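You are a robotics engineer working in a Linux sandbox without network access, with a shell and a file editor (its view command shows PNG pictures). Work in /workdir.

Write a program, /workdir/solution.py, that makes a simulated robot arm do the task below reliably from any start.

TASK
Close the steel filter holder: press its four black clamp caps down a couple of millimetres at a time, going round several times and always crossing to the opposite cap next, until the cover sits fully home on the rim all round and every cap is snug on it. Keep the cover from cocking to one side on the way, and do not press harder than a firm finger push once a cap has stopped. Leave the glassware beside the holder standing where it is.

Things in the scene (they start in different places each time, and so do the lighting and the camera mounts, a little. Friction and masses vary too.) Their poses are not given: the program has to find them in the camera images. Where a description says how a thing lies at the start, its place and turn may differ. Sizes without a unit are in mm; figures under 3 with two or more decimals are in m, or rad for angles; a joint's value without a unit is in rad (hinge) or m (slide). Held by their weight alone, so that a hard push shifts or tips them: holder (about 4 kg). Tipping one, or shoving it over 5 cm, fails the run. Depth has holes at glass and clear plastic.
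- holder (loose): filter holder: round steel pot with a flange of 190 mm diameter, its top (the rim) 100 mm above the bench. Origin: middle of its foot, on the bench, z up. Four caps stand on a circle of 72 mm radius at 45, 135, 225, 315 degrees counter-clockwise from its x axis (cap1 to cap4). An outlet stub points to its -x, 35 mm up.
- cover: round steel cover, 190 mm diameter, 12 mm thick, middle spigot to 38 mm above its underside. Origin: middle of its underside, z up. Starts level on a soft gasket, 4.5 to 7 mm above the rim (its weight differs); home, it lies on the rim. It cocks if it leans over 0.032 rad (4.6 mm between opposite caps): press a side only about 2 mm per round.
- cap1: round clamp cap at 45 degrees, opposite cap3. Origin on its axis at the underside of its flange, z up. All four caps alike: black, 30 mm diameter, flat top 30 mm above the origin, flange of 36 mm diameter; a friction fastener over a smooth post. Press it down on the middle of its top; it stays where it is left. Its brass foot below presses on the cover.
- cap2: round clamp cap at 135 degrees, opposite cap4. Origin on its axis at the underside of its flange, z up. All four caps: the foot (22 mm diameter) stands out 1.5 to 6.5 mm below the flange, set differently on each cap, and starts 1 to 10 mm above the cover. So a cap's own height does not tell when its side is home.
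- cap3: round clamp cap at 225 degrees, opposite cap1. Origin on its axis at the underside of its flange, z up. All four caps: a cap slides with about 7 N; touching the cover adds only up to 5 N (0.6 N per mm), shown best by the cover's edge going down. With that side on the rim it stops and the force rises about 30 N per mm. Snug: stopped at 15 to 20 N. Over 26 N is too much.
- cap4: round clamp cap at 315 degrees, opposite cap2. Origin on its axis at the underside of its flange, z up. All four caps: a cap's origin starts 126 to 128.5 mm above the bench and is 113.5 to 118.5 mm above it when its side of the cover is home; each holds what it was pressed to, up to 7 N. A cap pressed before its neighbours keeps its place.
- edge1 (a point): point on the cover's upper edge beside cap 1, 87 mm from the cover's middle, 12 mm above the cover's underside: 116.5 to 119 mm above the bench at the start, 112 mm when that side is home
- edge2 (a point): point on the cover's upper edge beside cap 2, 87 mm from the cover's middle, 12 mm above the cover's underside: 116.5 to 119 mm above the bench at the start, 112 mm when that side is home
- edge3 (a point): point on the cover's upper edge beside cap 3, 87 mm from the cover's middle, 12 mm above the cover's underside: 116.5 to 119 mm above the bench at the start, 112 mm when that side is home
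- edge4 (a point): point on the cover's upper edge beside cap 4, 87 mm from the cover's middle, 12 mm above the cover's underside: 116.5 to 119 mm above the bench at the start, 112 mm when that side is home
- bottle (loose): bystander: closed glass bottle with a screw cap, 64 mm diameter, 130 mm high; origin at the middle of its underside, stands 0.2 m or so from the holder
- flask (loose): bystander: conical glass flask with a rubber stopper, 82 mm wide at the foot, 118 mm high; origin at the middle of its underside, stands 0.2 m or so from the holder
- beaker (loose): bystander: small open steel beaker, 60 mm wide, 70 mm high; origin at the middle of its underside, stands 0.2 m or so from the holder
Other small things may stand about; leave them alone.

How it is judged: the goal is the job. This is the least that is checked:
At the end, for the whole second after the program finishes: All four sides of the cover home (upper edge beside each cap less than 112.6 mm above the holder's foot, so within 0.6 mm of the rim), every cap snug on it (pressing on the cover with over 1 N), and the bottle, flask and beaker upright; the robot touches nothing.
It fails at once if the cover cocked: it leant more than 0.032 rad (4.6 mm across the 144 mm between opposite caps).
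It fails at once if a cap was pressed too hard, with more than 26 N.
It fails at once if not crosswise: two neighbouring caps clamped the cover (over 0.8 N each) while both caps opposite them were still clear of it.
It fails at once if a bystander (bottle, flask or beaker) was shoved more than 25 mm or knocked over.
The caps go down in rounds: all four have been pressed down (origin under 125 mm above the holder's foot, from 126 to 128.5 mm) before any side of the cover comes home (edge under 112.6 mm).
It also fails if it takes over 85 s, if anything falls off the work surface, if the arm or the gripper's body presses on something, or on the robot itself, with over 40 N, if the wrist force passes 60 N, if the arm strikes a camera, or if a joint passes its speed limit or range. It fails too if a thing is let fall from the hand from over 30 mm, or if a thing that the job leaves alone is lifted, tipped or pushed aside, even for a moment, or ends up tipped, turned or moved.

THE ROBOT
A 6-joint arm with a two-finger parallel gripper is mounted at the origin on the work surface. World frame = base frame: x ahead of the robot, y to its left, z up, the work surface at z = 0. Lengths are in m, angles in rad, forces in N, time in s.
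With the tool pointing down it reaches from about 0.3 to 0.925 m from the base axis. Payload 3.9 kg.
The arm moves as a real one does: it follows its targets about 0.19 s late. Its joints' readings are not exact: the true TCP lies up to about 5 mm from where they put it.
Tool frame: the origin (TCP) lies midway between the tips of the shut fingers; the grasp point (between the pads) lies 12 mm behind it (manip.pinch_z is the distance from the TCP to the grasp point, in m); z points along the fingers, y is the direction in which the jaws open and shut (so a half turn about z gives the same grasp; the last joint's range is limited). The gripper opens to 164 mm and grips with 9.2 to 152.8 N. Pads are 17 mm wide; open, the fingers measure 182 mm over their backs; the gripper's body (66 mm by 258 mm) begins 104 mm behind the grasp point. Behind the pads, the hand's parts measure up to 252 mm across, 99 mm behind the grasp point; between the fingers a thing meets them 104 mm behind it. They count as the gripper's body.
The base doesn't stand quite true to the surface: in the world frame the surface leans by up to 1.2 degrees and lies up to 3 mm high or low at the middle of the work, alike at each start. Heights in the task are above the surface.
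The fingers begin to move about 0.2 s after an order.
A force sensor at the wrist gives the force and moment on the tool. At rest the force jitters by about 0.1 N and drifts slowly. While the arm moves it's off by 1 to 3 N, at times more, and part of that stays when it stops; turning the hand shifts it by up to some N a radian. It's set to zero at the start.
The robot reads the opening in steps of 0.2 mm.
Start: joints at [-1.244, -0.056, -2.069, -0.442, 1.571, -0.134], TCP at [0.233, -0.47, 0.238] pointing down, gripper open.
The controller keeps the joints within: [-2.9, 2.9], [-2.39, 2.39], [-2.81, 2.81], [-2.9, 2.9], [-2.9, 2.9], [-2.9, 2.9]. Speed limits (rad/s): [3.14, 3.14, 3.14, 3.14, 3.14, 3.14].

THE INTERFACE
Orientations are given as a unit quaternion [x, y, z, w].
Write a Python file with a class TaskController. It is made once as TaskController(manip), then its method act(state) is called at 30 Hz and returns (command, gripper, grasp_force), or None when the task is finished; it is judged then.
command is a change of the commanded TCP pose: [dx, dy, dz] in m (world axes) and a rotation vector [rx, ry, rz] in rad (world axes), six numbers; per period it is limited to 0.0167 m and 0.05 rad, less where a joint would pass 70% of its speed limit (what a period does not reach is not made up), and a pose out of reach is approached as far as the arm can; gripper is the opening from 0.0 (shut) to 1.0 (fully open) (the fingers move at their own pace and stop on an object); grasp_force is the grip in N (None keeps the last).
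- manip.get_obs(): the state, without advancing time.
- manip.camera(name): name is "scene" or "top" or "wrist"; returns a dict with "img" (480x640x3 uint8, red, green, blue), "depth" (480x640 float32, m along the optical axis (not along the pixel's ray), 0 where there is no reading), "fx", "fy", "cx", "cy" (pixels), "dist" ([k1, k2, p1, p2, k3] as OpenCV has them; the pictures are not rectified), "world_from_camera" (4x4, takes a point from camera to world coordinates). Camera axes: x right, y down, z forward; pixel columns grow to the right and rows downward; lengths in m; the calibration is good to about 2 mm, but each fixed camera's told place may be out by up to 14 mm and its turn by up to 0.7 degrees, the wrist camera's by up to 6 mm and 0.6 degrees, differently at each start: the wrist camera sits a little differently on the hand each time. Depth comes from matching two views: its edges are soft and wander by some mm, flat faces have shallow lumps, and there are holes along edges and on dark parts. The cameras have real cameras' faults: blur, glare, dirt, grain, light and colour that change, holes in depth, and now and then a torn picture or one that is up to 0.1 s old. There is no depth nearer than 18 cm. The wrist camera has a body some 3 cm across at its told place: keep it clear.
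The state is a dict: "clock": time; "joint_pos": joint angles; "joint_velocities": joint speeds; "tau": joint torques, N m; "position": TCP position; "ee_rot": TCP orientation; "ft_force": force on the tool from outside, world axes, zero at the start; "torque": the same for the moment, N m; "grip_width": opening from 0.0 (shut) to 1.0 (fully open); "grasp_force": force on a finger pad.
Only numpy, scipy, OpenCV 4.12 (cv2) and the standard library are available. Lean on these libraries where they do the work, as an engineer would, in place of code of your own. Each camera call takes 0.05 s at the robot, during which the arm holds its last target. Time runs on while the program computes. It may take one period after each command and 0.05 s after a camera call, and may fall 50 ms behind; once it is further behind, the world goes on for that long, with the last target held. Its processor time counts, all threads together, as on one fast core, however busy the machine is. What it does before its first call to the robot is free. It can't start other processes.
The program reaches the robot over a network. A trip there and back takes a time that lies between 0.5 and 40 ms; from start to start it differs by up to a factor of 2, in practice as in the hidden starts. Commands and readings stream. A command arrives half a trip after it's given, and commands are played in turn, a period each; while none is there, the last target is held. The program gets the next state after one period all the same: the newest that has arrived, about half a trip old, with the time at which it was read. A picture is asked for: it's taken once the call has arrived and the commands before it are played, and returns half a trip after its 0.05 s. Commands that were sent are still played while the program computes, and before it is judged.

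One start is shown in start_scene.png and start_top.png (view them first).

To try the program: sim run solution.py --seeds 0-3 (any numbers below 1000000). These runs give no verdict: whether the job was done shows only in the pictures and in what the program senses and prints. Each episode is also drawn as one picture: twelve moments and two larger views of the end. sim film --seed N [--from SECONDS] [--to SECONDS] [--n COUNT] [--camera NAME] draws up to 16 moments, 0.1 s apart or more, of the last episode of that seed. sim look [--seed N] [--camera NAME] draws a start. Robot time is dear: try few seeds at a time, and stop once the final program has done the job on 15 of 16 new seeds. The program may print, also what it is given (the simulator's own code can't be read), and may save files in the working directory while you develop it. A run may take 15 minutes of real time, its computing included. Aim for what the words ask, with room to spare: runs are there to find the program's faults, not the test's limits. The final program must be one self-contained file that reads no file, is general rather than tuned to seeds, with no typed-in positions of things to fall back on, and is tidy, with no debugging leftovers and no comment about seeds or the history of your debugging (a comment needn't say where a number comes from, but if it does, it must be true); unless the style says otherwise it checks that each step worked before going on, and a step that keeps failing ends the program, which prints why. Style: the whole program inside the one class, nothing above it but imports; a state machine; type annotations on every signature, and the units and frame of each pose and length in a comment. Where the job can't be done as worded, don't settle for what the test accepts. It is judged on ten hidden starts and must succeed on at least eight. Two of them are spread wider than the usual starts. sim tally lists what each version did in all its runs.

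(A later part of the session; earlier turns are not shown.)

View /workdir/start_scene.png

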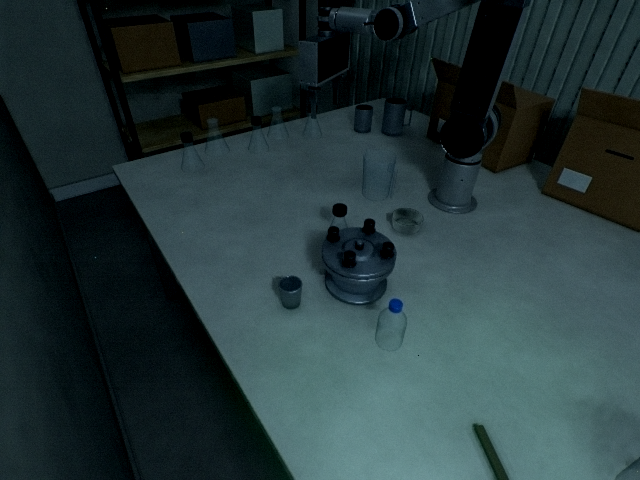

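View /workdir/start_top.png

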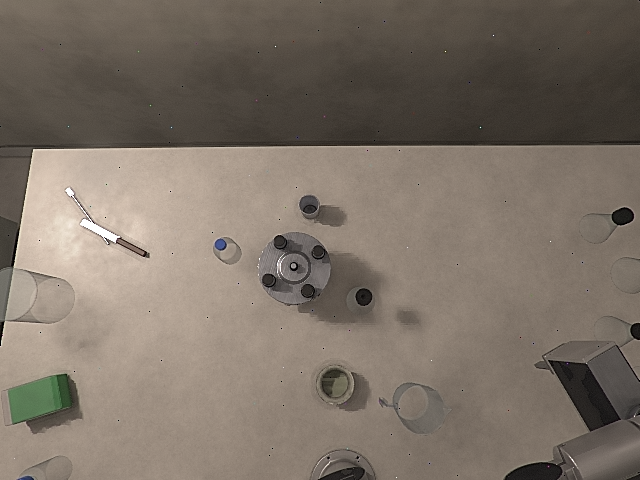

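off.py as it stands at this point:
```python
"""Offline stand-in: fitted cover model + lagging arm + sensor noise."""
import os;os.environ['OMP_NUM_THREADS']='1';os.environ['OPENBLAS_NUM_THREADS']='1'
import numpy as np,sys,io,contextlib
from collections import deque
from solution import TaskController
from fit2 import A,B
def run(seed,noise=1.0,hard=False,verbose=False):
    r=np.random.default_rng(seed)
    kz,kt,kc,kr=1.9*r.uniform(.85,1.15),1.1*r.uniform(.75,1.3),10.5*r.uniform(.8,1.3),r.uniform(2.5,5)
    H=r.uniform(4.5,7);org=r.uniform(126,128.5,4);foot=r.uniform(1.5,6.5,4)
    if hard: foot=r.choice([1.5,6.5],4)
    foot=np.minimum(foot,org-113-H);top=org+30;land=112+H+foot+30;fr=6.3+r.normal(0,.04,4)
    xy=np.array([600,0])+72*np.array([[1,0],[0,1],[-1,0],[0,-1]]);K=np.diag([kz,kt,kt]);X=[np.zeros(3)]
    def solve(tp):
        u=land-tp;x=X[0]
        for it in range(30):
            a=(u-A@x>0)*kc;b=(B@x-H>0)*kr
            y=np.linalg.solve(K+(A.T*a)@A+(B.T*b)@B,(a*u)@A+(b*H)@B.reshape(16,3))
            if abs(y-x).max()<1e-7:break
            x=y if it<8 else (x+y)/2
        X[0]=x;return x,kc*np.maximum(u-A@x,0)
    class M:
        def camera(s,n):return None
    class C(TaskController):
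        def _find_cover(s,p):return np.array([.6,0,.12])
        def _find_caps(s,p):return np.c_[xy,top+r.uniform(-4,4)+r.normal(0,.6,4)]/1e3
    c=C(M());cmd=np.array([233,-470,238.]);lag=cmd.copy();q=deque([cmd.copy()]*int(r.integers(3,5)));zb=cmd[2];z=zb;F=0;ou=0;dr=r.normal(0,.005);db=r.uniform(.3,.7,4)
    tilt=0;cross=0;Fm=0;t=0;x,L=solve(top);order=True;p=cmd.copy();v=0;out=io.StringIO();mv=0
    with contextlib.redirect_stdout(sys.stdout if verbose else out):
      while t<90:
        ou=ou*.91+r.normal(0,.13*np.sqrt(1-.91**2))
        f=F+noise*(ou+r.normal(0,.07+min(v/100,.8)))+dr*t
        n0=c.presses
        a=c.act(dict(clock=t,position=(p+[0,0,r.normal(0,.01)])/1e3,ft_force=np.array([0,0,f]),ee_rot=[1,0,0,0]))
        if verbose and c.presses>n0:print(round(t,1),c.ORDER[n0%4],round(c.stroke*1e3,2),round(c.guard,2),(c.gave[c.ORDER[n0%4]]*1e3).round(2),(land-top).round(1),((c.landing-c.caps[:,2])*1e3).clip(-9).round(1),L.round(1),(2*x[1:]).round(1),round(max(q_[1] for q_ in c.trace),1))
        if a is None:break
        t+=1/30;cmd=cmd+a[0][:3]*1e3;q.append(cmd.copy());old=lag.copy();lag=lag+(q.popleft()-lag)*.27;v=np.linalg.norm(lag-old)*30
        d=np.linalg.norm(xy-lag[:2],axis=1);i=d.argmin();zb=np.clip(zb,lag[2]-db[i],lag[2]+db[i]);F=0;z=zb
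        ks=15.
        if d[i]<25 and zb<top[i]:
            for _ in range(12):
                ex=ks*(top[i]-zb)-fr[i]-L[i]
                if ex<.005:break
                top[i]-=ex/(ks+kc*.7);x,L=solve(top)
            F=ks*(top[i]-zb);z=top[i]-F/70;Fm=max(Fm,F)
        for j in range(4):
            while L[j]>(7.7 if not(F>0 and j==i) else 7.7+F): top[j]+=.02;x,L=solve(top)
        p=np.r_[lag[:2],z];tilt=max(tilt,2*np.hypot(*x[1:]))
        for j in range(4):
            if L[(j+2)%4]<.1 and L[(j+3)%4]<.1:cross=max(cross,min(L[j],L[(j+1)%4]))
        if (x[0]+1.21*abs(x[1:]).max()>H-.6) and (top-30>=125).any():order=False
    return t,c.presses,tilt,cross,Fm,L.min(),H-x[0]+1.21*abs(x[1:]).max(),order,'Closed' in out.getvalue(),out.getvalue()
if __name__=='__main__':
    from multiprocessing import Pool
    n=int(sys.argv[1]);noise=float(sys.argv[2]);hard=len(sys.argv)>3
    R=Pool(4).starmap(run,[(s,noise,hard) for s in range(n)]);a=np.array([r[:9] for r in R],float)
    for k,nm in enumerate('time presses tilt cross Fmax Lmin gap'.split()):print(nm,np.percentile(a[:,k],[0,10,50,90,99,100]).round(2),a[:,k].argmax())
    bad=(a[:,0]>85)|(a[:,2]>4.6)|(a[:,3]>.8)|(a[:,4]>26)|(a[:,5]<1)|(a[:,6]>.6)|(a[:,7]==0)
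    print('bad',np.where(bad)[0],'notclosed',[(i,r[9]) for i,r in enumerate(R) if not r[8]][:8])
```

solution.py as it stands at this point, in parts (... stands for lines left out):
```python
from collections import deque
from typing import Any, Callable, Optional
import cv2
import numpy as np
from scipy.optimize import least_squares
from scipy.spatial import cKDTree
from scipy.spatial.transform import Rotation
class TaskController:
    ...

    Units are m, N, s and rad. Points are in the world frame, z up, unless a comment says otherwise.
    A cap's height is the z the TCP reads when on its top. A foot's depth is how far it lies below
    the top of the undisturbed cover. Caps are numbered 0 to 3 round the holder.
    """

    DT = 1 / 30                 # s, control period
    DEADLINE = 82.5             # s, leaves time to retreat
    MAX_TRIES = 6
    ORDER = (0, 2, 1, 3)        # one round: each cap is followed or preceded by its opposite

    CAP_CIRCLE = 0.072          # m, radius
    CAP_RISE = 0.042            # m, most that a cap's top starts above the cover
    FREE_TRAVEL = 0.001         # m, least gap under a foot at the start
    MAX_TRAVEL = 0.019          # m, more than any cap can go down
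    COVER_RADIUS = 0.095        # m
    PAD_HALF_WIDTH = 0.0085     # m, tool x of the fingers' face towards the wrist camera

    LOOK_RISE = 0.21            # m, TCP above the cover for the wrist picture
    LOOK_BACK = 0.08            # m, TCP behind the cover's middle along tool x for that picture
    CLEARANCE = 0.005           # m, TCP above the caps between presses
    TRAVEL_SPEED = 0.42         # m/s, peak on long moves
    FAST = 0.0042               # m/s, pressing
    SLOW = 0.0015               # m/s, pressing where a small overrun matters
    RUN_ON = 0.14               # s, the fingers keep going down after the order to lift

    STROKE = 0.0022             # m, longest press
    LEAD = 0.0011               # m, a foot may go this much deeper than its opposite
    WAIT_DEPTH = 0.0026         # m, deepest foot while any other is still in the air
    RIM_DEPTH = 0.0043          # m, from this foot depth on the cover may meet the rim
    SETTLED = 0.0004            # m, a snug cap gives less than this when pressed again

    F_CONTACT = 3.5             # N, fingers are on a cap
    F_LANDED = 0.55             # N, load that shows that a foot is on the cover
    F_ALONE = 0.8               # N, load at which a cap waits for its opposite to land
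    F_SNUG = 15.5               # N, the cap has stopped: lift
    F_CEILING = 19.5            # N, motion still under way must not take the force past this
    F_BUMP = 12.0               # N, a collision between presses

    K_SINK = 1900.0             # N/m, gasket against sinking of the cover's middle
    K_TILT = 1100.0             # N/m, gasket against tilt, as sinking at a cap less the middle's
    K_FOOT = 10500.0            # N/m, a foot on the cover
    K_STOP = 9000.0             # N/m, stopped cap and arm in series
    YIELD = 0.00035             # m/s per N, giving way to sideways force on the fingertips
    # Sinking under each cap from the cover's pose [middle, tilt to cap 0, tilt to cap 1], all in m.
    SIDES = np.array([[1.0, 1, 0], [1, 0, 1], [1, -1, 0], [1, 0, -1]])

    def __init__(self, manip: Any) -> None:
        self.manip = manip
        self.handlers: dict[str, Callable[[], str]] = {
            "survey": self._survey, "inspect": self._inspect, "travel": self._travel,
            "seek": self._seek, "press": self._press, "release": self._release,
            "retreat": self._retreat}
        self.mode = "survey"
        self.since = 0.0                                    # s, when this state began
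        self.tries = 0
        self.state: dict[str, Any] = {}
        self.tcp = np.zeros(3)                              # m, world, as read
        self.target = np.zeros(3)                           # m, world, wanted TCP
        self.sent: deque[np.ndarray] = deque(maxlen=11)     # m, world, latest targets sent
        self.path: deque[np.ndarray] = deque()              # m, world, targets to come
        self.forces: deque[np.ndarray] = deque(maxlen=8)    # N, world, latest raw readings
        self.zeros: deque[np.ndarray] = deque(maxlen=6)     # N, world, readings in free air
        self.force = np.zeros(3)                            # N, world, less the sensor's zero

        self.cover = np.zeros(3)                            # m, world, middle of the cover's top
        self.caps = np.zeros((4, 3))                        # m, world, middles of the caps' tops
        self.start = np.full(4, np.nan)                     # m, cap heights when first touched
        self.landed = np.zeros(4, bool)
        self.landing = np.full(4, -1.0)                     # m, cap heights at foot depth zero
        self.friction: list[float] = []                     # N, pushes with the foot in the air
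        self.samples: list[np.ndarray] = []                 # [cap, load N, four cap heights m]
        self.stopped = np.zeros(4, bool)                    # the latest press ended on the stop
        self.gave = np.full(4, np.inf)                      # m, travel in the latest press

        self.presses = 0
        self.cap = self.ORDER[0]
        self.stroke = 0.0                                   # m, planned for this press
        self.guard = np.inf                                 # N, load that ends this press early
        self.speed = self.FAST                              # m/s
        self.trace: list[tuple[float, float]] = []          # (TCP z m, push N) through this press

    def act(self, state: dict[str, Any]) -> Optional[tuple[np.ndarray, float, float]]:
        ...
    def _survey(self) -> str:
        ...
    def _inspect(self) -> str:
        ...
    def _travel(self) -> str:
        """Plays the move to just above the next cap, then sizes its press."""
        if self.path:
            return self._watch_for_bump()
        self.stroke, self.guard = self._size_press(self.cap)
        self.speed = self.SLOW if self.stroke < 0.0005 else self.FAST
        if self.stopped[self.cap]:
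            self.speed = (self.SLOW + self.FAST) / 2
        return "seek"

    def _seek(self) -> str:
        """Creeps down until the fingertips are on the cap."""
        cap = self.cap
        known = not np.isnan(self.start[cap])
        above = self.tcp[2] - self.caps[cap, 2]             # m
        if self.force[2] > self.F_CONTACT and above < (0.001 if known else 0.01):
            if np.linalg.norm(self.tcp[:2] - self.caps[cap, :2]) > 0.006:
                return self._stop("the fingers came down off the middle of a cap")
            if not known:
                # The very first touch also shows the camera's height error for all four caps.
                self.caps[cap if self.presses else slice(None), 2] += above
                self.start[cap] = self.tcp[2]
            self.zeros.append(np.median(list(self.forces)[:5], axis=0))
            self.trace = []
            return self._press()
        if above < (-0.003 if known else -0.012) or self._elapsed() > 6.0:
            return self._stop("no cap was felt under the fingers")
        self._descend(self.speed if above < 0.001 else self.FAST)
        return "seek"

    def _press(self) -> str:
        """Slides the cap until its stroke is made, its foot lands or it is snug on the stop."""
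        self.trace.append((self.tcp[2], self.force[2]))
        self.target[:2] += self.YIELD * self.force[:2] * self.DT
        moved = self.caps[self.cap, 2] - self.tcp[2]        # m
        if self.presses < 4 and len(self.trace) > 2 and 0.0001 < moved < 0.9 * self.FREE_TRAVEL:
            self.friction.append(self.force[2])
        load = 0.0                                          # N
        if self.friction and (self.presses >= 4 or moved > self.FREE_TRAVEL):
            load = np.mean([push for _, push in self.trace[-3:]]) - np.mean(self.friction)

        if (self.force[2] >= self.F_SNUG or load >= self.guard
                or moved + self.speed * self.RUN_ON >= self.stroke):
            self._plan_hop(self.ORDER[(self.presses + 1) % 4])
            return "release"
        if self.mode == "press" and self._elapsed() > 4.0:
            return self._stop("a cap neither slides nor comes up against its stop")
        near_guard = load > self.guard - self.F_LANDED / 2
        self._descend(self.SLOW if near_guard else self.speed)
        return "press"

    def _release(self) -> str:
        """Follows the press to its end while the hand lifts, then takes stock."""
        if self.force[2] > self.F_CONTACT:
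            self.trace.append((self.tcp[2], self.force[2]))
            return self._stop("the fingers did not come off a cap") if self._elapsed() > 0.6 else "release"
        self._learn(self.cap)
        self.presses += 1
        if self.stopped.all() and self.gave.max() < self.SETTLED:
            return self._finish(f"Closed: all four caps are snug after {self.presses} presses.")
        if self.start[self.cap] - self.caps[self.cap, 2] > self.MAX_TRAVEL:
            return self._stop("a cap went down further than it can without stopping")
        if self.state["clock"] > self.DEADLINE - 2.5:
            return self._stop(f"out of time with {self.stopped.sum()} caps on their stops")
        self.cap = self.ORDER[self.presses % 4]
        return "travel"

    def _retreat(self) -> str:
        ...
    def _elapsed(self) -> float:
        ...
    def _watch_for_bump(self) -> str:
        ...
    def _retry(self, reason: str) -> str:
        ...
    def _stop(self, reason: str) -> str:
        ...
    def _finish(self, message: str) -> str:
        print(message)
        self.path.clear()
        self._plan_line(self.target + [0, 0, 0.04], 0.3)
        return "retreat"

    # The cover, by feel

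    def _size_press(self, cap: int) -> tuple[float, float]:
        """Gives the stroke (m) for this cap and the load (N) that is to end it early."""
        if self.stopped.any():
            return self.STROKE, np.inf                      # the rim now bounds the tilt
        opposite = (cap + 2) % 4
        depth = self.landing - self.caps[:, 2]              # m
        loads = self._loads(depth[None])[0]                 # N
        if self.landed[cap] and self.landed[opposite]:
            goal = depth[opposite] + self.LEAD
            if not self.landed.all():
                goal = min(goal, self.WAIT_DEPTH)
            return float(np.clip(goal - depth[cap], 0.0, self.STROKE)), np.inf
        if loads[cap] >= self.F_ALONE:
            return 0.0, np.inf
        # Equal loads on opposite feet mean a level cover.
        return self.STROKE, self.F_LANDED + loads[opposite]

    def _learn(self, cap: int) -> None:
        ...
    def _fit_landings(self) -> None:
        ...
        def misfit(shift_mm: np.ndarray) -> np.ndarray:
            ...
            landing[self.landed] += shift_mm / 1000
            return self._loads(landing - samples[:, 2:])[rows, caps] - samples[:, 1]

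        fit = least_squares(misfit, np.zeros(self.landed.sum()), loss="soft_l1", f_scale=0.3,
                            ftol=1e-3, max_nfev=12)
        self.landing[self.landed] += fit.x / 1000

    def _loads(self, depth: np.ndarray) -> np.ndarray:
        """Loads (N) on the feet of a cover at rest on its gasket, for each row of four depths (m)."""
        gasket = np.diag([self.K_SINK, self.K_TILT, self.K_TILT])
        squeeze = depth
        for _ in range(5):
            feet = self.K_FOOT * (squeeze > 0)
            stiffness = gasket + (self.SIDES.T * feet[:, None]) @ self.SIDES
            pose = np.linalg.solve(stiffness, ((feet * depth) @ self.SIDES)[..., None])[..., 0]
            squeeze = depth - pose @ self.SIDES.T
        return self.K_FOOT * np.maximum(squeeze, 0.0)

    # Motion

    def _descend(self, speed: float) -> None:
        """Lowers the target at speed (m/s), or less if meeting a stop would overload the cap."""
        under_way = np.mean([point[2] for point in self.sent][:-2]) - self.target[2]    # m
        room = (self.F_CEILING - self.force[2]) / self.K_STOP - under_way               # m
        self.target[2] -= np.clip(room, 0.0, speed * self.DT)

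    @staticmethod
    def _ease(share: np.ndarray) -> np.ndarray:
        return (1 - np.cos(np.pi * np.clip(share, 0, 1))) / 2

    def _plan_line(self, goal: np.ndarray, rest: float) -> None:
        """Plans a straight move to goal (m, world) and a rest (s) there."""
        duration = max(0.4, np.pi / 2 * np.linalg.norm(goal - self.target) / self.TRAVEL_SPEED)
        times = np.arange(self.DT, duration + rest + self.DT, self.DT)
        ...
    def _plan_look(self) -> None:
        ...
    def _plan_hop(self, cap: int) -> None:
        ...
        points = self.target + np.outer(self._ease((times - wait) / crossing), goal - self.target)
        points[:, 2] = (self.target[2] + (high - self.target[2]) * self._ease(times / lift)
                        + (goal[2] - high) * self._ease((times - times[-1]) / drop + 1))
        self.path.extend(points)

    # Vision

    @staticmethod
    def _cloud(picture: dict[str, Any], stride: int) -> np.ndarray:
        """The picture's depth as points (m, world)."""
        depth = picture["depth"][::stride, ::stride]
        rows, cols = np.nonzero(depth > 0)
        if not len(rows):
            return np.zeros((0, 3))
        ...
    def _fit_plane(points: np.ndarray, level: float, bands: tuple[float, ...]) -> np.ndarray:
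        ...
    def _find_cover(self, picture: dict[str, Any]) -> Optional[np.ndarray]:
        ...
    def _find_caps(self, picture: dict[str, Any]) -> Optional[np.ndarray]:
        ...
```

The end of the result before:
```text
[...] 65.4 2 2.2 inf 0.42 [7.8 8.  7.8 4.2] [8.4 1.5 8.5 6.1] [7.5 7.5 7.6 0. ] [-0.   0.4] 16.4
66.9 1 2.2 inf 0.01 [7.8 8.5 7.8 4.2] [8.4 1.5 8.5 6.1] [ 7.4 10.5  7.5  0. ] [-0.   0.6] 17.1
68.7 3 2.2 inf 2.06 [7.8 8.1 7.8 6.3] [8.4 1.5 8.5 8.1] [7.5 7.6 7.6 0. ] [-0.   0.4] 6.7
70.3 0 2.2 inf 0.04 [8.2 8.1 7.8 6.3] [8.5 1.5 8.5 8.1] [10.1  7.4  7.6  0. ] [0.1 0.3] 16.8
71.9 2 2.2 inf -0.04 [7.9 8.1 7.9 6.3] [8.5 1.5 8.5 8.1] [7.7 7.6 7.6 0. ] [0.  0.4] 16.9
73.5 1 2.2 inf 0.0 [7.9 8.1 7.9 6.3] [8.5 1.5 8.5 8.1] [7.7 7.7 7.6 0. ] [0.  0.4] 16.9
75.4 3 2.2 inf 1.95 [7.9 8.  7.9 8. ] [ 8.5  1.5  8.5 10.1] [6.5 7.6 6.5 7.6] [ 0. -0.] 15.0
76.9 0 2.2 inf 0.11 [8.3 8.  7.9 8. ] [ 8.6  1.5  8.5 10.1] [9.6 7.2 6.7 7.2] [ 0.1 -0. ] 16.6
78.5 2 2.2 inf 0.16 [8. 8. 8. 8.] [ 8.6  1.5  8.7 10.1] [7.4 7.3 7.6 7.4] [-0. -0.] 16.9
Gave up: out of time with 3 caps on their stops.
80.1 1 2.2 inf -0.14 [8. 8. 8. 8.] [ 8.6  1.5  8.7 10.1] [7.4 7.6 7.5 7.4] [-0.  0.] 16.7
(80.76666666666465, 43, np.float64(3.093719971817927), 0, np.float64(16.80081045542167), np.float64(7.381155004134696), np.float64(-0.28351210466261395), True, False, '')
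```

```bash
cd /workdir; cat > ed.py <<'E'
import re
s=open('solution.py').read()
def rep(a,b):
    global s
    assert s.count(a)==1,(s.count(a),a); s=s.replace(a,b)
def between(a,b,new):
    global s
    i=s.index(a);j=s.index(b,i);s=s[:i]+new+s[j:]
rep('''    SLOW = 0.0015               # m/s, pressing where a small overrun matters
''','''    SLOW = 0.0012               # m/s, pressing where a small overrun matters
    LAG = 0.2                   # s, the arm trails its target by this
''')
rep('''    F_LANDED = 0.55             # N, load that shows that a foot is on the cover
    F_ALONE = 0.8               # N, load at which a cap waits for its opposite to land
''','''    F_LANDED = 0.5              # N, load that shows that a foot is on the cover
    F_ALONE = 0.65              # N, most load on a foot whose opposite is still in the air
    F_NEAR_STOP = 12.5          # N, the rim is close: finish the press
''')
rep('''    K_STOP = 9000.0 ''','''    K_ALONE = 650.0             # N/m, cover under a single foot
    K_STOP = 9000.0 ''')
rep('''[cap, load N, four cap heights m]
''','''[cap, push N, four cap heights m]
        self.last_push = np.zeros(4)                        # N, at the end of the latest slide
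''')
rep('''        self.speed = self.FAST                              # m/s
''','''        self.load = 0.0                                     # N, on this cap's foot, smoothed
        self.speed = self.FAST                              # m/s
''')
rep('''        self.stroke, self.guard = self._size_press(self.cap)
        self.speed = self.SLOW if self.stroke < 0.0005 else self.FAST
        if self.stopped[self.cap]:
            self.speed = (self.SLOW + self.FAST) / 2
''','''        self._size_press(self.cap)
''')
rep('''        self._descend(self.speed if above < 0.001 else self.FAST)
''','''        self._descend(above < 0.001)
''')
between('        if self.presses < 4 and len(self.trace) > 2','            self._plan_hop(','''        sliding = moved > 0.0001 and len(self.trace) > 2
        if sliding and self.presses >= 4:
            self.load += 0.5 * (self.force[2] - np.mean(self.friction) - self.load)
        stroke = self.stroke + (0.0005 if self.force[2] > self.F_NEAR_STOP else 0.0)
        if (self.force[2] >= self.F_SNUG or (sliding and self.load >= self.guard)
                or moved + self.speed * self.RUN_ON >= stroke):
''')
between('        near_guard =','        return "press"','''        self._descend(True)
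''')
rep('''        if self.stopped.all() and self.gave.max() < self.SETTLED:
            return self._finish(f"Closed: all four caps are snug after {self.presses} presses.")
''','''        out_of_time = self.state["clock"] > self.DEADLINE
        if self.stopped.all() and (self.gave.max() < self.SETTLED or out_of_time):
            return self._finish(f"Closed after {self.presses} presses: all four caps are on their stops"
                                f" and last gave at most {self.gave.max() * 1000:.2f} mm.")
''')
rep('if self.state["clock"] > self.DEADLINE - 2.5:','if out_of_time:')
rep('DEADLINE = 82.5             # s, leaves time to retreat','DEADLINE = 81.0             # s, leaves time to end a press and retreat')
between('    def _size_press','    def _loads','''    def _size_press(self, cap: int) -> None:
        """Sets this cap's stroke, its speed, and the load that is to end the press early."""
        opposite = (cap + 2) % 4
        depth = self.landing - self.caps[:, 2]              # m
        loads = self._loads(depth[None])[0]                 # N
        self.stroke, self.guard, self.speed = self.STROKE, np.inf, self.FAST
        if self.stopped.any():
            # The rim now bounds the tilt. A snug cap meets the fingers hard, so go gently there.
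            if self.stopped[cap]:
                self.speed = (self.SLOW + self.FAST) / 2
        elif self.landed[cap] and self.landed[opposite]:
            goal = min(depth[opposite] + self.LEAD, np.inf if self.landed.all() else self.WAIT_DEPTH)
            self.stroke = float(np.clip(goal - depth[cap], 0.0, self.STROKE))
            self.speed = float(np.clip(self.stroke / self.LAG, self.SLOW, self.FAST))
        elif loads[cap] >= self.F_ALONE:
            self.stroke, self.speed = 0.0, self.SLOW        # it waits for its opposite
        elif self.presses >= 4:
            # The first round is too short to load a foot much. Later, equal loads mean a level cover.
            self.guard = self.F_LANDED + loads[opposite]
            self.load = loads[cap] if self.landed[cap] else self.last_push[cap] - np.mean(self.friction)

    def _learn(self, cap: int) -> None:
        """Updates the cap's height from the press just made, and the feet's depths from its force."""
        height, push = np.array(self.trace).T               # m, N
        before = self.caps[cap, 2]
        self.caps[cap, 2] = min(before, height.min())
        self.gave[cap] = before - height.min()
        self.stopped[cap] = push.max() >= self.F_SNUG
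        sliding = height < before - 0.0001
        sliding[:2] = sliding[-1:] = False
        at_rim = self.landed.all() and (self.landing - self.caps[:, 2]).max() > self.RIM_DEPTH
        if not sliding.any() or self.stopped.any() or at_rim:
            return

        height, push = height[sliding], push[sliding]
        self.last_push[cap] = push[-4:].mean()
        for part in np.array_split(np.arange(len(push)), max(1, len(push) // 5)):
            heights = self.caps[:, 2].copy()
            heights[cap] = height[part].mean()
            self.samples.append(np.r_[cap, push[part].mean(), heights])
        if self.presses < 4:
            self.friction.extend(push[height >= min(height[0], before - self.FREE_TRAVEL)])
            return
        load = self.last_push[cap] - np.mean(self.friction)
        if not self.landed[cap]:
            if load >= self.F_LANDED:
                self._mark_landed(cap, load)
            elif load < self.F_LANDED / 2:
                self.friction.extend(push[:len(push) // 2])
        if self.landed.any():
            self._fit_landings()

    def _mark_landed(self, cap: int, load: float) -> None:
        """Gives a foot that has just landed the depth at which it would carry this load (N)."""
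        trials = np.tile(self.landing - self.caps[:, 2], (100, 1))      # m
        trials[:, cap] = np.linspace(-0.002, 0.008, len(trials))
        best = np.argmin(abs(self._loads(trials)[:, cap] - load))
        self.landing[cap] = self.caps[cap, 2] + trials[best, cap]
        self.landed[cap] = True

    def _fit_landings(self) -> None:
        """Fits the heights at which the landed feet meet the undisturbed cover to all loads felt."""
        samples = np.array(self.samples)
        rows, caps = np.arange(len(samples)), samples[:, 0].astype(int)
        felt = samples[:, 1] - np.mean(self.friction)       # N

        def misfit(shift_mm: np.ndarray) -> np.ndarray:
            landing = self.landing.copy()
            landing[self.landed] += shift_mm / 1000
            # The last terms hold a foot in place where the loads say nothing about it.
            return np.r_[self._loads(landing - samples[:, 2:])[rows, caps] - felt, 0.2 * shift_mm]

        fit = least_squares(misfit, np.zeros(self.landed.sum()), bounds=(-1.5, 1.5), method="dogbox",
                            loss="soft_l1", f_scale=0.3, ftol=1e-3, max_nfev=8)
        self.landing[self.landed] += fit.x / 1000

''')
between('    def _descend','    @staticmethod\n    def _ease','''    def _descend(self, careful: bool) -> None:
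        """Lowers the target one step, short enough that the motion under way can overload nothing."""
        under_way = np.mean([point[2] for point in self.sent][:-2]) - self.target[2]    # m
        to_stop = (self.F_CEILING - self.force[2]) / self.K_STOP - under_way            # m
        step = self.FAST * self.DT                                                      # m
        if careful:
            spare = self.guard + self.F_ALONE - self.F_LANDED - self.load               # N
            step = np.clip(spare / self.K_ALONE - under_way, self.SLOW * self.DT, self.speed * self.DT)
        self.target[2] -= np.clip(to_stop, 0.0, step)

''')
open('solution.py','w').write(s)
E
python3 ed.py; python3 off.py 400 1; python3 off.py 200 1 hard; python3 off.py 200 1.5
```

```text
time [55.1  61.34 67.25 72.64 76.4  83.17] 114
presses [27. 31. 34. 37. 39. 44.] 114
tilt [1.17 1.47 1.73 2.14 2.54 3.2 ] 60
cross [0.   0.   0.26 0.63 0.78 0.9 ] 58
Fmax [16.64 16.87 17.2  17.7  17.89 18.02] 190
Lmin [6.73 7.16 7.33 7.44 7.5  7.54] 1
gap [-0.49 -0.39 -0.3  -0.24 -0.21 -0.2 ] 257
bad [ 18  58 109] notclosed []
time [50.83 61.13 70.4  75.62 78.17 78.33] 122
presses [25.  30.9 36.  39.  41.  41. ] 54
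tilt [1.26 1.48 1.78 2.22 2.58 3.62] 83
cross [0.   0.   0.16 0.68 0.86 0.9 ] 174
Fmax [16.76 16.89 17.2  17.64 17.83 17.91] 69
Lmin [6.98 7.15 7.32 7.43 7.51 7.53] 126
gap [-0.49 -0.4  -0.3  -0.24 -0.21 -0.2 ] 176
bad [  7  22  36  95 153 174 180] notclosed []
time [ 9.47 61.33 68.43 74.47 78.24 82.17] 90
presses [ 2.  31.  35.  38.1 41.  43. ] 90
tilt [0.   1.48 1.89 2.52 3.45 4.1 ] 90
cross [0.   0.   0.17 0.61 0.83 0.96] 18
Fmax [ 6.32 16.92 17.32 17.78 18.01 18.15] 147
Lmin [0.   7.15 7.32 7.44 7.47 7.5 ] 178
gap [-0.49 -0.39 -0.3  -0.24  6.03  6.74] 58
bad [ 18  58  81 109 114 136] notclosed [(58, 'Gave up: the fingers came down off the middle of a cap.\n'), (114, 'Gave up: the fingers came down off the middle of a cap.\n'), (136, 'Gave up: the fingers came down off the middle of a cap.\n')]
```

```bash
cd /workdir; sed -i 's/round(max(q_\[1\] for q_ in c.trace),1))/round(max(q_[1] for q_ in c.trace),1),round(np.mean(c.friction or [0]),2),round(cross,2))/' off.py; python3 -c "
import off,numpy as np
np.set_printoptions(linewidth=170,suppress=True)
for s in (18,58,109,60,114): print(off.run(s,verbose=True))" | awk '($1+0<48 && $1+0>10) || /^\(/' | cut -c1-150
```

```text
10.3 1 2.2 inf 2.02 [-4.4 -3.6 -1.2 -2.2] [-9. -9. -9. -9.] [0. 0. 0. 0.] [0. 0.] 6.9 6.49 0
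12.7 3 2.2 inf 2.17 [-4.4 -3.6 -1.2 -0.1] [-9. -9. -9. -9.] [0. 0. 0. 0.] [0. 0.] 6.6 6.43 0
14.4 0 2.2 0.5 2.14 [-2.2 -3.6 -1.2 -0.1] [-9. -9. -9. -9.] [0. 0. 0. 0.] [0. 0.] 6.7 6.41 0
16.3 2 2.2 0.5 2.02 [-2.2 -3.6  0.8 -0.1] [-9. -9. -9. -9.] [0.  0.  0.5 0. ] [-0.8  0. ] 7.3 6.41 0
18.3 1 2.2 0.5 2.15 [-2.2 -1.5  0.8 -0.1] [-9. -9. -9. -9.] [0.  0.  0.5 0. ] [-0.8  0. ] 6.5 6.4 0
20.2 3 2.2 0.5 1.81 [-2.2 -1.5  0.8  1.7] [-9.  -9.  -9.   1.1] [0.  0.  0.1 1.1] [-0.2 -1.8] 7.4 6.4 0.37
21.9 0 2.2 0.5 2.14 [-0.1 -1.5  0.8  1.7] [-9.  -9.  -9.   1.1] [0.  0.  0.1 1.1] [-0.2 -1.8] 6.5 6.38 0.37
24.0 2 2.2 0.5 0.97 [-0.1 -1.5  1.7  1.7] [-9.  -9.   1.5  1.3] [0.  0.  0.9 0.8] [-1.4 -1.3] 7.1 6.38 0.85
25.7 1 2.2 1.05 2.08 [-0.1  0.6  1.7  1.7] [-9.  -9.   1.6  1.3] [0.  0.3 0.7 0.9] [-1.2 -1. ] 6.6 6.37 0.86
27.6 3 2.2 0.5 0.24 [-0.1  0.6  1.7  1.9] [-9.  -9.   1.6  1.7] [0.  0.4 0.6 1.2] [-1.  -1.2] 7.6 6.37 0.86
29.4 0 2.2 1.26 2.02 [2.  0.6 1.7 1.9] [ 1.8 -9.   1.6  1.7] [1.5 0.  1.4 0.2] [ 0.2 -0.4] 8.0 6.37 0.86
31.0 2 1.0 inf 0.91 [2.  0.6 2.6 1.9] [ 1.8 -9.   2.5  1.7] [1.7 0.  2.1 0. ] [-0.6  0. ] 8.4 6.37 0.86
32.7 1 2.2 0.5 2.08 [2.  2.7 2.6 1.9] [1.7 2.6 2.5 1.6] [0.8 1.2 1.2 0.8] [-0.6  0.7] 7.7 6.37 0.86
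34.7 3 2.12 inf 2.07 [2.  2.7 2.6 4. ] [1.7 2.6 2.5 3.7] [0.  2.4 0.  3.2] [ 0.  -1.2] 9.8 6.37 0.86
36.4 0 1.92 inf 1.79 [3.7 2.7 2.6 4. ] [3.6 2.6 2.4 3.7] [1.2 1.6 0.5 2.4] [ 1.  -1.2] 7.8 6.37 0.86
38.3 2 2.2 inf 2.08 [3.7 2.7 4.7 4. ] [3.6 2.6 4.5 3.7] [3.2 0.  3.8 0.1] [-0.9 -0.2] 10.5 6.37 0.86
40.0 1 2.12 inf 1.95 [3.7 4.6 4.7 4. ] [3.6 4.6 4.5 3.7] [1.3 2.3 1.9 2. ] [-0.9  0.6] 8.8 6.37 0.86
41.9 3 2.03 inf 1.88 [3.7 4.6 4.7 5.8] [3.6 4.6 4.5 5.5] [0.  4.  0.  4.8] [ 0.  -1.2] 11.2 6.37 0.86
43.6 0 2.05 inf 1.89 [5.6 4.6 4.7 5.8] [5.5 4.6 4.5 5.5] [2.2 2.2 1.7 2.9] [ 0.9 -1.2] 8.7 6.37 0.86
45.5 2 2.04 inf 1.94 [5.6 4.6 6.6 5.8] [5.5 4.6 6.5 5.5] [4.7 0.  5.3 0.3] [-0.9 -0.4] 12.0 6.37 0.86
47.2 1 2.05 inf 1.88 [5.6 6.5 6.6 5.8] [5.5 6.5 6.5 5.5] [2.1 3.2 2.7 2.8] [-0.9  0.6] 9.5 6.37 0.86
(65.7666666666655, 33, np.float64(1.9458677457717122), np.float64(0.8581838717048882), np.float64(16.870743907380756), np.float64(7.28831603155994), n
11.0 1 2.2 inf 2.27 [ 0.5 -1.7 -2.6 -2.4] [-9. -9. -9. -9.] [0.4 0.  0.  0. ] [0.5 0. ] 6.5 6.39 0
13.3 3 2.2 inf 2.25 [ 0.5 -1.7 -2.6 -0.2] [-9. -9. -9. -9.] [0.4 0.  0.  0. ] [0.5 0. ] 6.6 6.33 0
15.1 0 2.2 0.5 0.74 [ 1.2 -1.7 -2.6 -0.2] [ 1.4 -9.  -9.  -9. ] [0.9 0.  0.  0. ] [1.3 0. ] 7.3 6.33 0
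16.9 2 2.2 1.39 2.29 [ 1.2 -1.7 -0.4 -0.2] [ 1.3 -9.  -9.  -9. ] [0.9 0.  0.  0. ] [1.3 0. ] 6.7 6.35 0
18.7 1 2.2 0.5 2.27 [ 1.2  0.5 -0.4 -0.2] [ 1.4 -9.  -9.  -9. ] [0.9 0.  0.  0. ] [1.3 0. ] 6.4 6.34 0.03
20.7 3 2.2 0.5 2.01 [ 1.2  0.5 -0.4  1.8] [ 1.4 -9.  -9.   1.7] [0.2 0.5 0.  1.3] [ 0.3 -1.2] 7.7 6.34 0.12
22.5 0 2.2 0.5 0.88 [ 2.1  0.5 -0.4  1.8] [ 2.  -9.  -9.   1.7] [1.2 0.  0.  0.8] [ 1.8 -1.2] 7.3 6.34 0.9
24.4 2 2.2 1.54 2.22 [2.1 0.5 1.8 1.8] [ 2.  -9.   1.5  1.7] [1.7 0.  1.5 0. ] [0.3 0. ] 8.0 6.34 0.9
26.2 1 2.2 0.54 2.22 [2.1 2.7 1.8 1.8] [2.  2.5 1.5 1.6] [0.1 2.1 0.  1.5] [0.1 0.9] 8.5 6.34 0.9
28.1 3 2.06 inf 2.14 [2.1 2.7 1.8 3.9] [2.  2.5 1.5 3.6] [0.  2.3 0.  3.1] [ 0.  -1.1] 9.3 6.34 0.9
29.5 0 0.62 inf 0.68 [2.8 2.7 1.8 3.9] [2.6 2.5 1.5 3.6] [0.  2.3 0.  3.1] [ 0.  -1.1] 6.5 6.34 0.9
31.4 2 2.2 inf 2.16 [2.8 2.7 4.  3.9] [2.6 2.5 3.7 3.6] [1.7 0.5 2.4 1.2] [-1.1 -1.1] 8.6 6.34 0.9
33.2 1 2.2 inf 2.14 [2.8 4.8 4.  3.9] [2.6 4.6 3.7 3.6] [0.  3.9 0.  3.3] [0.  0.9] 9.9 6.34 0.9
35.1 3 2.13 inf 2.15 [2.8 4.8 4.  6. ] [2.6 4.6 3.7 5.8] [0.  4.1 0.  4.8] [ 0.  -1.1] 11.1 6.34 0.9
36.8 0 2.2 inf 2.25 [5.1 4.8 4.  6. ] [4.9 4.6 3.7 5.8] [0.1 4.  0.  4.8] [ 0.1 -1.1] 6.3 6.34 0.9
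38.7 2 2.2 inf 2.17 [5.1 4.8 6.2 6. ] [4.9 4.6 5.9 5.8] [2.8 1.2 3.5 1.9] [-1.  -1.1] 10.0 6.34 0.9
40.6 1 2.2 inf 2.15 [5.1 7.  6.2 6. ] [4.9 6.8 5.9 5.8] [0.  5.5 0.2 4.9] [-0.3  0.9] 12.0 6.34 0.9
42.7 3 2.13 inf 2.01 [5.1 7.  6.2 7.5] [4.9 6.8 5.9 7.8] [0.  5.7 0.  7.6] [-0.  -0.3] 17.0 6.34 0.9
44.5 0 2.2 inf 2.15 [7.2 7.  6.2 7.5] [7.  6.8 5.9 7.8] [3.7 4.9 0.  7.4] [ 0.4 -0.3] 10.3 6.34 0.9
46.5 2 2.2 inf 2.06 [7.2 7.  7.9 7.5] [7.  6.8 8.  7.8] [4.6 2.4 9.1 5.8] [-0.2 -0.2] 16.9 6.34 0.9
(58.73333333333256, 29, np.float64(2.1332630031428903), np.float64(0.8961598029318364), np.float64(17.2804689166054), np.float64(7.331600723553094), n
11.8 1 2.2 inf 2.18 [ 0.2  0.2 -2.9 -4.5] [-9. -9. -9. -9.] [0.1 0.1 0.  0. ] [0.2 0.2] 6.4 6.23 0.11
14.2 3 2.2 inf 2.3 [ 0.2  0.2 -2.9 -2.2] [-9. -9. -9. -9.] [0.1 0.1 0.  0. ] [0.2 0.2] 6.4 6.22 0.11
15.8 0 2.2 0.5 1.13 [ 1.3  0.2 -2.9 -2.2] [ 1.3 -9.  -9.  -9. ] [1. 0. 0. 0.] [1.5 0. ] 7.2 6.22 0.11
17.6 2 2.2 1.34 2.24 [ 1.3  0.2 -0.7 -2.2] [ 1.2 -9.  -9.  -9. ] [1. 0. 0. 0.] [1.5 0. ] 6.6 6.27 0.11
19.3 1 2.2 0.5 1.44 [ 1.3  1.6 -0.7 -2.2] [ 1.2  1.7 -9.  -9. ] [0.6 1.  0.  0. ] [0.9 1.4] 7.7 6.27 0.7
21.2 3 2.2 1.46 2.31 [ 1.3  1.6 -0.7  0.1] [ 1.2  1.7 -9.  -9. ] [0.6 1.  0.  0. ] [0.9 1.4] 6.8 6.28 0.7
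22.9 0 2.2 0.5 0.31 [ 1.6  1.6 -0.7  0.1] [ 1.6  1.7 -9.  -9. ] [0.9 0.9 0.  0. ] [1.3 1.3] 7.1 6.28 0.86
24.7 2 2.2 1.24 2.16 [1.6 1.6 1.5 0.1] [ 1.6  1.7  1.2 -9. ] [1.3 0.2 1.2 0. ] [0.2 0.3] 7.5 6.28 0.86
26.5 1 2.2 0.5 0.64 [1.6 2.3 1.5 0.1] [ 1.6  2.2  1.2 -9. ] [1.  0.9 0.9 0. ] [0.2 1.4] 7.6 6.28 0.86
28.4 3 2.2 1.42 2.12 [1.6 2.3 1.5 2.2] [1.6 2.2 1.2 2.1] [0.  2.  0.  1.9] [0.  0.1] 8.6 6.28 0.86
29.9 0 0.73 inf 0.72 [2.4 2.3 1.5 2.2] [2.3 2.2 1.2 2.1] [0.4 1.8 0.  1.8] [0.6 0.1] 6.7 6.28 0.86
31.8 2 2.2 inf 2.19 [2.4 2.3 3.6 2.2] [2.4 2.4 3.7 2. ] [2.3 0.  3.1 0. ] [-1.2  0. ] 9.6 6.28 0.86
33.3 1 0.77 inf 0.83 [2.4 3.1 3.6 2.2] [2.4 3.2 3.7 2. ] [2.1 0.4 2.9 0. ] [-1.2  0.5] 6.9 6.28 0.86
35.2 3 2.2 inf 2.25 [2.4 3.1 3.6 4.4] [2.4 3.2 3.8 4.4] [0.  2.8 0.2 3.7] [-0.3 -1.2] 10.1 6.28 0.86
37.1 0 2.2 inf 2.24 [4.6 3.1 3.6 4.4] [4.6 3.2 3.8 4.4] [3.7 0.  3.1 0.7] [ 0.9 -1. ] 10.0 6.28 0.86
38.9 2 1.95 inf 1.97 [4.6 3.1 5.6 4.4] [4.6 3.2 5.7 4.4] [4.2 0.  4.8 0. ] [-0.9  0. ] 11.5 6.28 0.86
40.7 1 2.2 inf 2.12 [4.6 5.2 5.6 4.4] [4.6 5.4 5.7 4.4] [3.6 1.  4.2 0.4] [-0.9  0.8] 7.3 6.28 0.86
42.6 3 2.11 inf 2.1 [4.6 5.2 5.6 6.5] [4.6 5.4 5.7 6.5] [0.  4.6 0.3 6.2] [-0.2 -1.1] 12.3 6.28 0.86
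44.5 0 2.2 inf 2.06 [6.6 5.2 5.6 6.5] [6.7 5.4 5.7 6.5] [7.1 0.3 3.4 4.5] [ 0.7 -0.9] 13.6 6.28 0.86
46.4 2 2.03 inf 1.69 [6.6 5.2 6.7 6.5] [6.7 5.4 7.4 6.5] [6.4 0.  7.6 3.4] [-0.1 -0.2] 17.1 6.28 0.86
(59.066666666665874, 29, np.float64(1.8548733473736168), np.float64(0.8640269911350272), np.float64(17.700128375046376), np.float64(7.21238259236816),
12.3 3 2.2 inf 2.22 [-3.4 -2.6 -6.  -1.8] [-9. -9. -9. -9.] [0. 0. 0. 0.] [0. 0.] 6.9 6.46 0
14.1 0 2.2 0.5 2.29 [-1.1 -2.6 -6.  -1.8] [-9. -9. -9. -9.] [0. 0. 0. 0.] [0. 0.] 6.9 6.44 0
16.0 2 2.2 0.5 2.04 [-1.1 -2.6 -4.  -1.8] [-9. -9. -9. -9.] [0. 0. 0. 0.] [0. 0.] 6.7 6.47 0
17.8 1 2.2 0.5 2.19 [-1.1 -0.5 -4.  -1.8] [-9. -9. -9. -9.] [0. 0. 0. 0.] [0. 0.] 6.6 6.46 0
19.7 3 2.2 0.5 2.17 [-1.1 -0.5 -4.   0.4] [-9. -9. -9. -9.] [0.  0.  0.  0.2] [ 0.  -0.5] 6.9 6.46 0
21.5 0 2.2 0.5 2.21 [ 1.1 -0.5 -4.   0.4] [-9. -9. -9. -9.] [0.6 0.  0.  0. ] [ 1.4 -0. ] 7.1 6.46 0.13
23.4 2 2.2 0.5 2.21 [ 1.1 -0.5 -1.8  0.4] [-9. -9. -9. -9.] [0.6 0.  0.  0. ] [ 1.4 -0. ] 6.6 6.46 0.13
25.2 1 2.2 0.5 1.92 [ 1.1  1.5 -1.8  0.4] [-9.   1.3 -9.  -9. ] [0.2 0.9 0.  0.4] [0.5 1. ] 7.5 6.46 0.15
27.0 3 2.2 1.33 2.11 [ 1.1  1.5 -1.8  2.5] [-9.   1.2 -9.   2. ] [0.  1.4 0.  1.8] [ 0.  -0.9] 8.1 6.46 0.15
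29.0 0 2.2 0.5 1.76 [ 2.9  1.5 -1.8  2.5] [ 2.6  1.4 -9.   2. ] [0.8 1.  0.  1.4] [ 1.9 -0.9] 7.3 6.46 0.15
30.9 2 2.2 1.44 2.21 [2.9 1.5 0.5 2.5] [ 2.6  1.4 -9.   2. ] [0.8 1.  0.  1.4] [ 1.9 -0.9] 6.7 6.46 0.15
32.4 1 1.18 inf 1.18 [2.9 2.6 0.5 2.5] [ 2.6  2.6 -9.   2. ] [0.4 1.9 0.  1.8] [1.  0.2] 8.4 6.46 0.15
34.0 3 0.61 inf 0.66 [2.9 2.6 0.5 3.1] [ 2.5  2.6 -9.   2.7] [0.2 2.1 0.  2.3] [ 0.5 -0.5] 8.6 6.46 0.15
35.8 0 2.2 0.5 1.51 [4.4 2.6 0.5 3.1] [ 3.6  2.4 -9.   2.7] [1.3 1.6 0.  1.8] [ 3.2 -0.5] 7.5 6.46 0.15
37.7 2 2.2 1.73 2.15 [4.4 2.6 2.6 3.1] [3.6 2.4 2.6 2.7] [3.2 0.  2.5 0. ] [1.7 0. ] 8.9 6.46 0.15
39.3 1 1.38 inf 1.3 [4.4 3.9 2.6 3.1] [3.6 3.6 2.6 2.7] [1.7 1.8 1.  1.5] [1.7 0.8] 8.3 6.46 0.15
41.1 3 2.05 inf 2.06 [4.4 3.9 2.6 5.1] [3.6 3.6 2.6 4.8] [0.2 3.4 0.  3.8] [ 0.5 -1.2] 10.6 6.46 0.15
42.5 0 0.09 inf -0.01 [4.4 3.9 2.6 5.1] [3.6 3.6 2.6 4.8] [0.2 3.4 0.  3.8] [ 0.5 -1.2] 6.7 6.46 0.15
44.3 2 2.11 inf 2.1 [4.4 3.9 4.7 5.1] [3.6 3.6 4.7 4.8] [1.9 1.7 2.  2.2] [-0.3 -1.2] 8.4 6.46 0.15
46.2 1 2.2 inf 2.18 [4.4 6.1 4.7 5.1] [3.6 5.8 4.7 4.8] [0.  4.7 0.  4.4] [0.  0.9] 11.3 6.46 0.15
(66.23333333333214, 34, np.float64(3.19991760105797), np.float64(0.15103221570714545), np.float64(17.50082647037786), np.float64(7.492891538093166), n
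10.5 1 2.2 inf 2.04 [-5.5 -4.8 -5.6 -5.9] [-9. -9. -9. -9.] [0. 0. 0. 0.] [0. 0.] 6.4 6.0 0
12.9 3 2.2 inf 2.15 [-5.5 -4.8 -5.6 -3.8] [-9. -9. -9. -9.] [0. 0. 0. 0.] [0. 0.] 6.2 5.98 0
14.4 0 2.2 0.5 0.97 [-4.5 -4.8 -5.6 -3.8] [-9. -9. -9. -9.] [0. 0. 0. 0.] [0. 0.] 6.6 5.98 0
16.0 2 2.2 0.5 0.72 [-4.5 -4.8 -4.9 -3.8] [-9. -9.  1. -9.] [0. 0. 0. 0.] [0. 0.] 6.7 5.98 0
17.5 1 2.2 0.5 0.64 [-4.5 -4.1 -4.9 -3.8] [-9. -9.  1. -9.] [0. 0. 0. 0.] [0. 0.] 6.7 5.98 0
19.5 3 2.2 0.5 1.72 [-4.5 -4.1 -4.9 -2.1] [-9. -9.  1. -9.] [0. 0. 0. 0.] [0. 0.] 6.6 5.98 0
21.2 0 2.2 1.17 2.02 [-2.5 -4.1 -4.9 -2.1] [-9. -9.  1. -9.] [0. 0. 0. 0.] [0. 0.] 6.7 5.98 0
22.8 2 0.0 inf -0.0 [-2.5 -4.1 -4.9 -2.1] [-9. -9.  1. -9.] [0. 0. 0. 0.] [0. 0.] 5.7 5.98 0
24.5 1 2.2 0.5 0.42 [-2.5 -3.7 -4.9 -2.1] [-9. -9.  1. -9.] [0. 0. 0. 0.] [0. 0.] 6.7 5.98 0
26.8 3 2.2 0.5 2.08 [-2.5 -3.7 -4.9 -0. ] [-9. -9.  1. -9.] [0. 0. 0. 0.] [0. 0.] 6.3 5.97 0
28.5 0 2.2 1.17 2.1 [-0.4 -3.7 -4.9 -0. ] [-9. -9.  1. -9.] [0. 0. 0. 0.] [0. 0.] 6.4 6.0 0
30.2 2 0.0 inf 0.01 [-0.4 -3.7 -4.9 -0. ] [-9. -9.  1. -9.] [0. 0. 0. 0.] [0. 0.] 5.7 6.0 0
32.2 1 2.2 0.5 2.08 [-0.4 -1.6 -4.9 -0. ] [-9. -9.  1. -9.] [0. 0. 0. 0.] [0. 0.] 6.2 5.98 0
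34.1 3 2.2 0.5 1.2 [-0.4 -1.6 -4.9  1.2] [-9. -9.  1. -9.] [0.  0.  0.  0.7] [ 0.  -1.5] 6.6 5.98 0
35.8 0 2.2 1.17 2.07 [ 1.6 -1.6 -4.9  1.2] [ 1.3 -9.   1.  -9. ] [0.8 0.  0.  0.5] [ 1.8 -1. ] 7.1 5.98 0.53
37.5 2 1.35 inf 1.22 [ 1.6 -1.6 -3.6  1.2] [ 1.4 -9.   1.7 -9. ] [0.8 0.  0.  0.5] [ 1.8 -1. ] 6.2 5.98 0.53
39.4 1 2.2 0.5 2.01 [ 1.6  0.4 -3.6  1.2] [ 1.6 -9.   0.2 -9. ] [0.7 0.2 0.  0.6] [ 1.6 -0.8] 6.7 5.98 0.53
41.2 3 2.2 0.5 0.29 [ 1.6  0.4 -3.6  1.5] [ 1.9 -9.  -0.1  1.5] [0.6 0.3 0.  0.8] [ 1.4 -1. ] 7.2 5.98 0.53
42.7 0 0.0 inf -0.02 [ 1.6  0.4 -3.6  1.5] [ 1.9 -9.  -0.1  1.5] [0.6 0.3 0.  0.8] [ 1.4 -1. ] 5.8 5.98 0.53
44.6 2 2.2 inf 2.07 [ 1.6  0.4 -1.6  1.5] [ 1.8 -9.   0.9  1.5] [0.6 0.3 0.  0.8] [ 1.4 -1. ] 6.6 5.98 0.53
46.1 1 2.2 0.74 0.68 [ 1.6  1.  -1.6  1.5] [1.8 1.7 0.8 1.5] [0.4 0.9 0.  1.1] [ 0.8 -0.4] 7.2 5.98 0.53
47.7 3 1.29 inf 1.18 [ 1.6  1.  -1.6  2.6] [1.8 1.7 0.8 2.7] [0.  1.4 0.  2. ] [ 0.  -1.5] 8.2 5.98 0.53
(83.16666666666451, 44, np.float64(2.0748285470979138), np.float64(0.5290359959464305), np.float64(16.992900120244627), np.float64(7.252740248183419),
```

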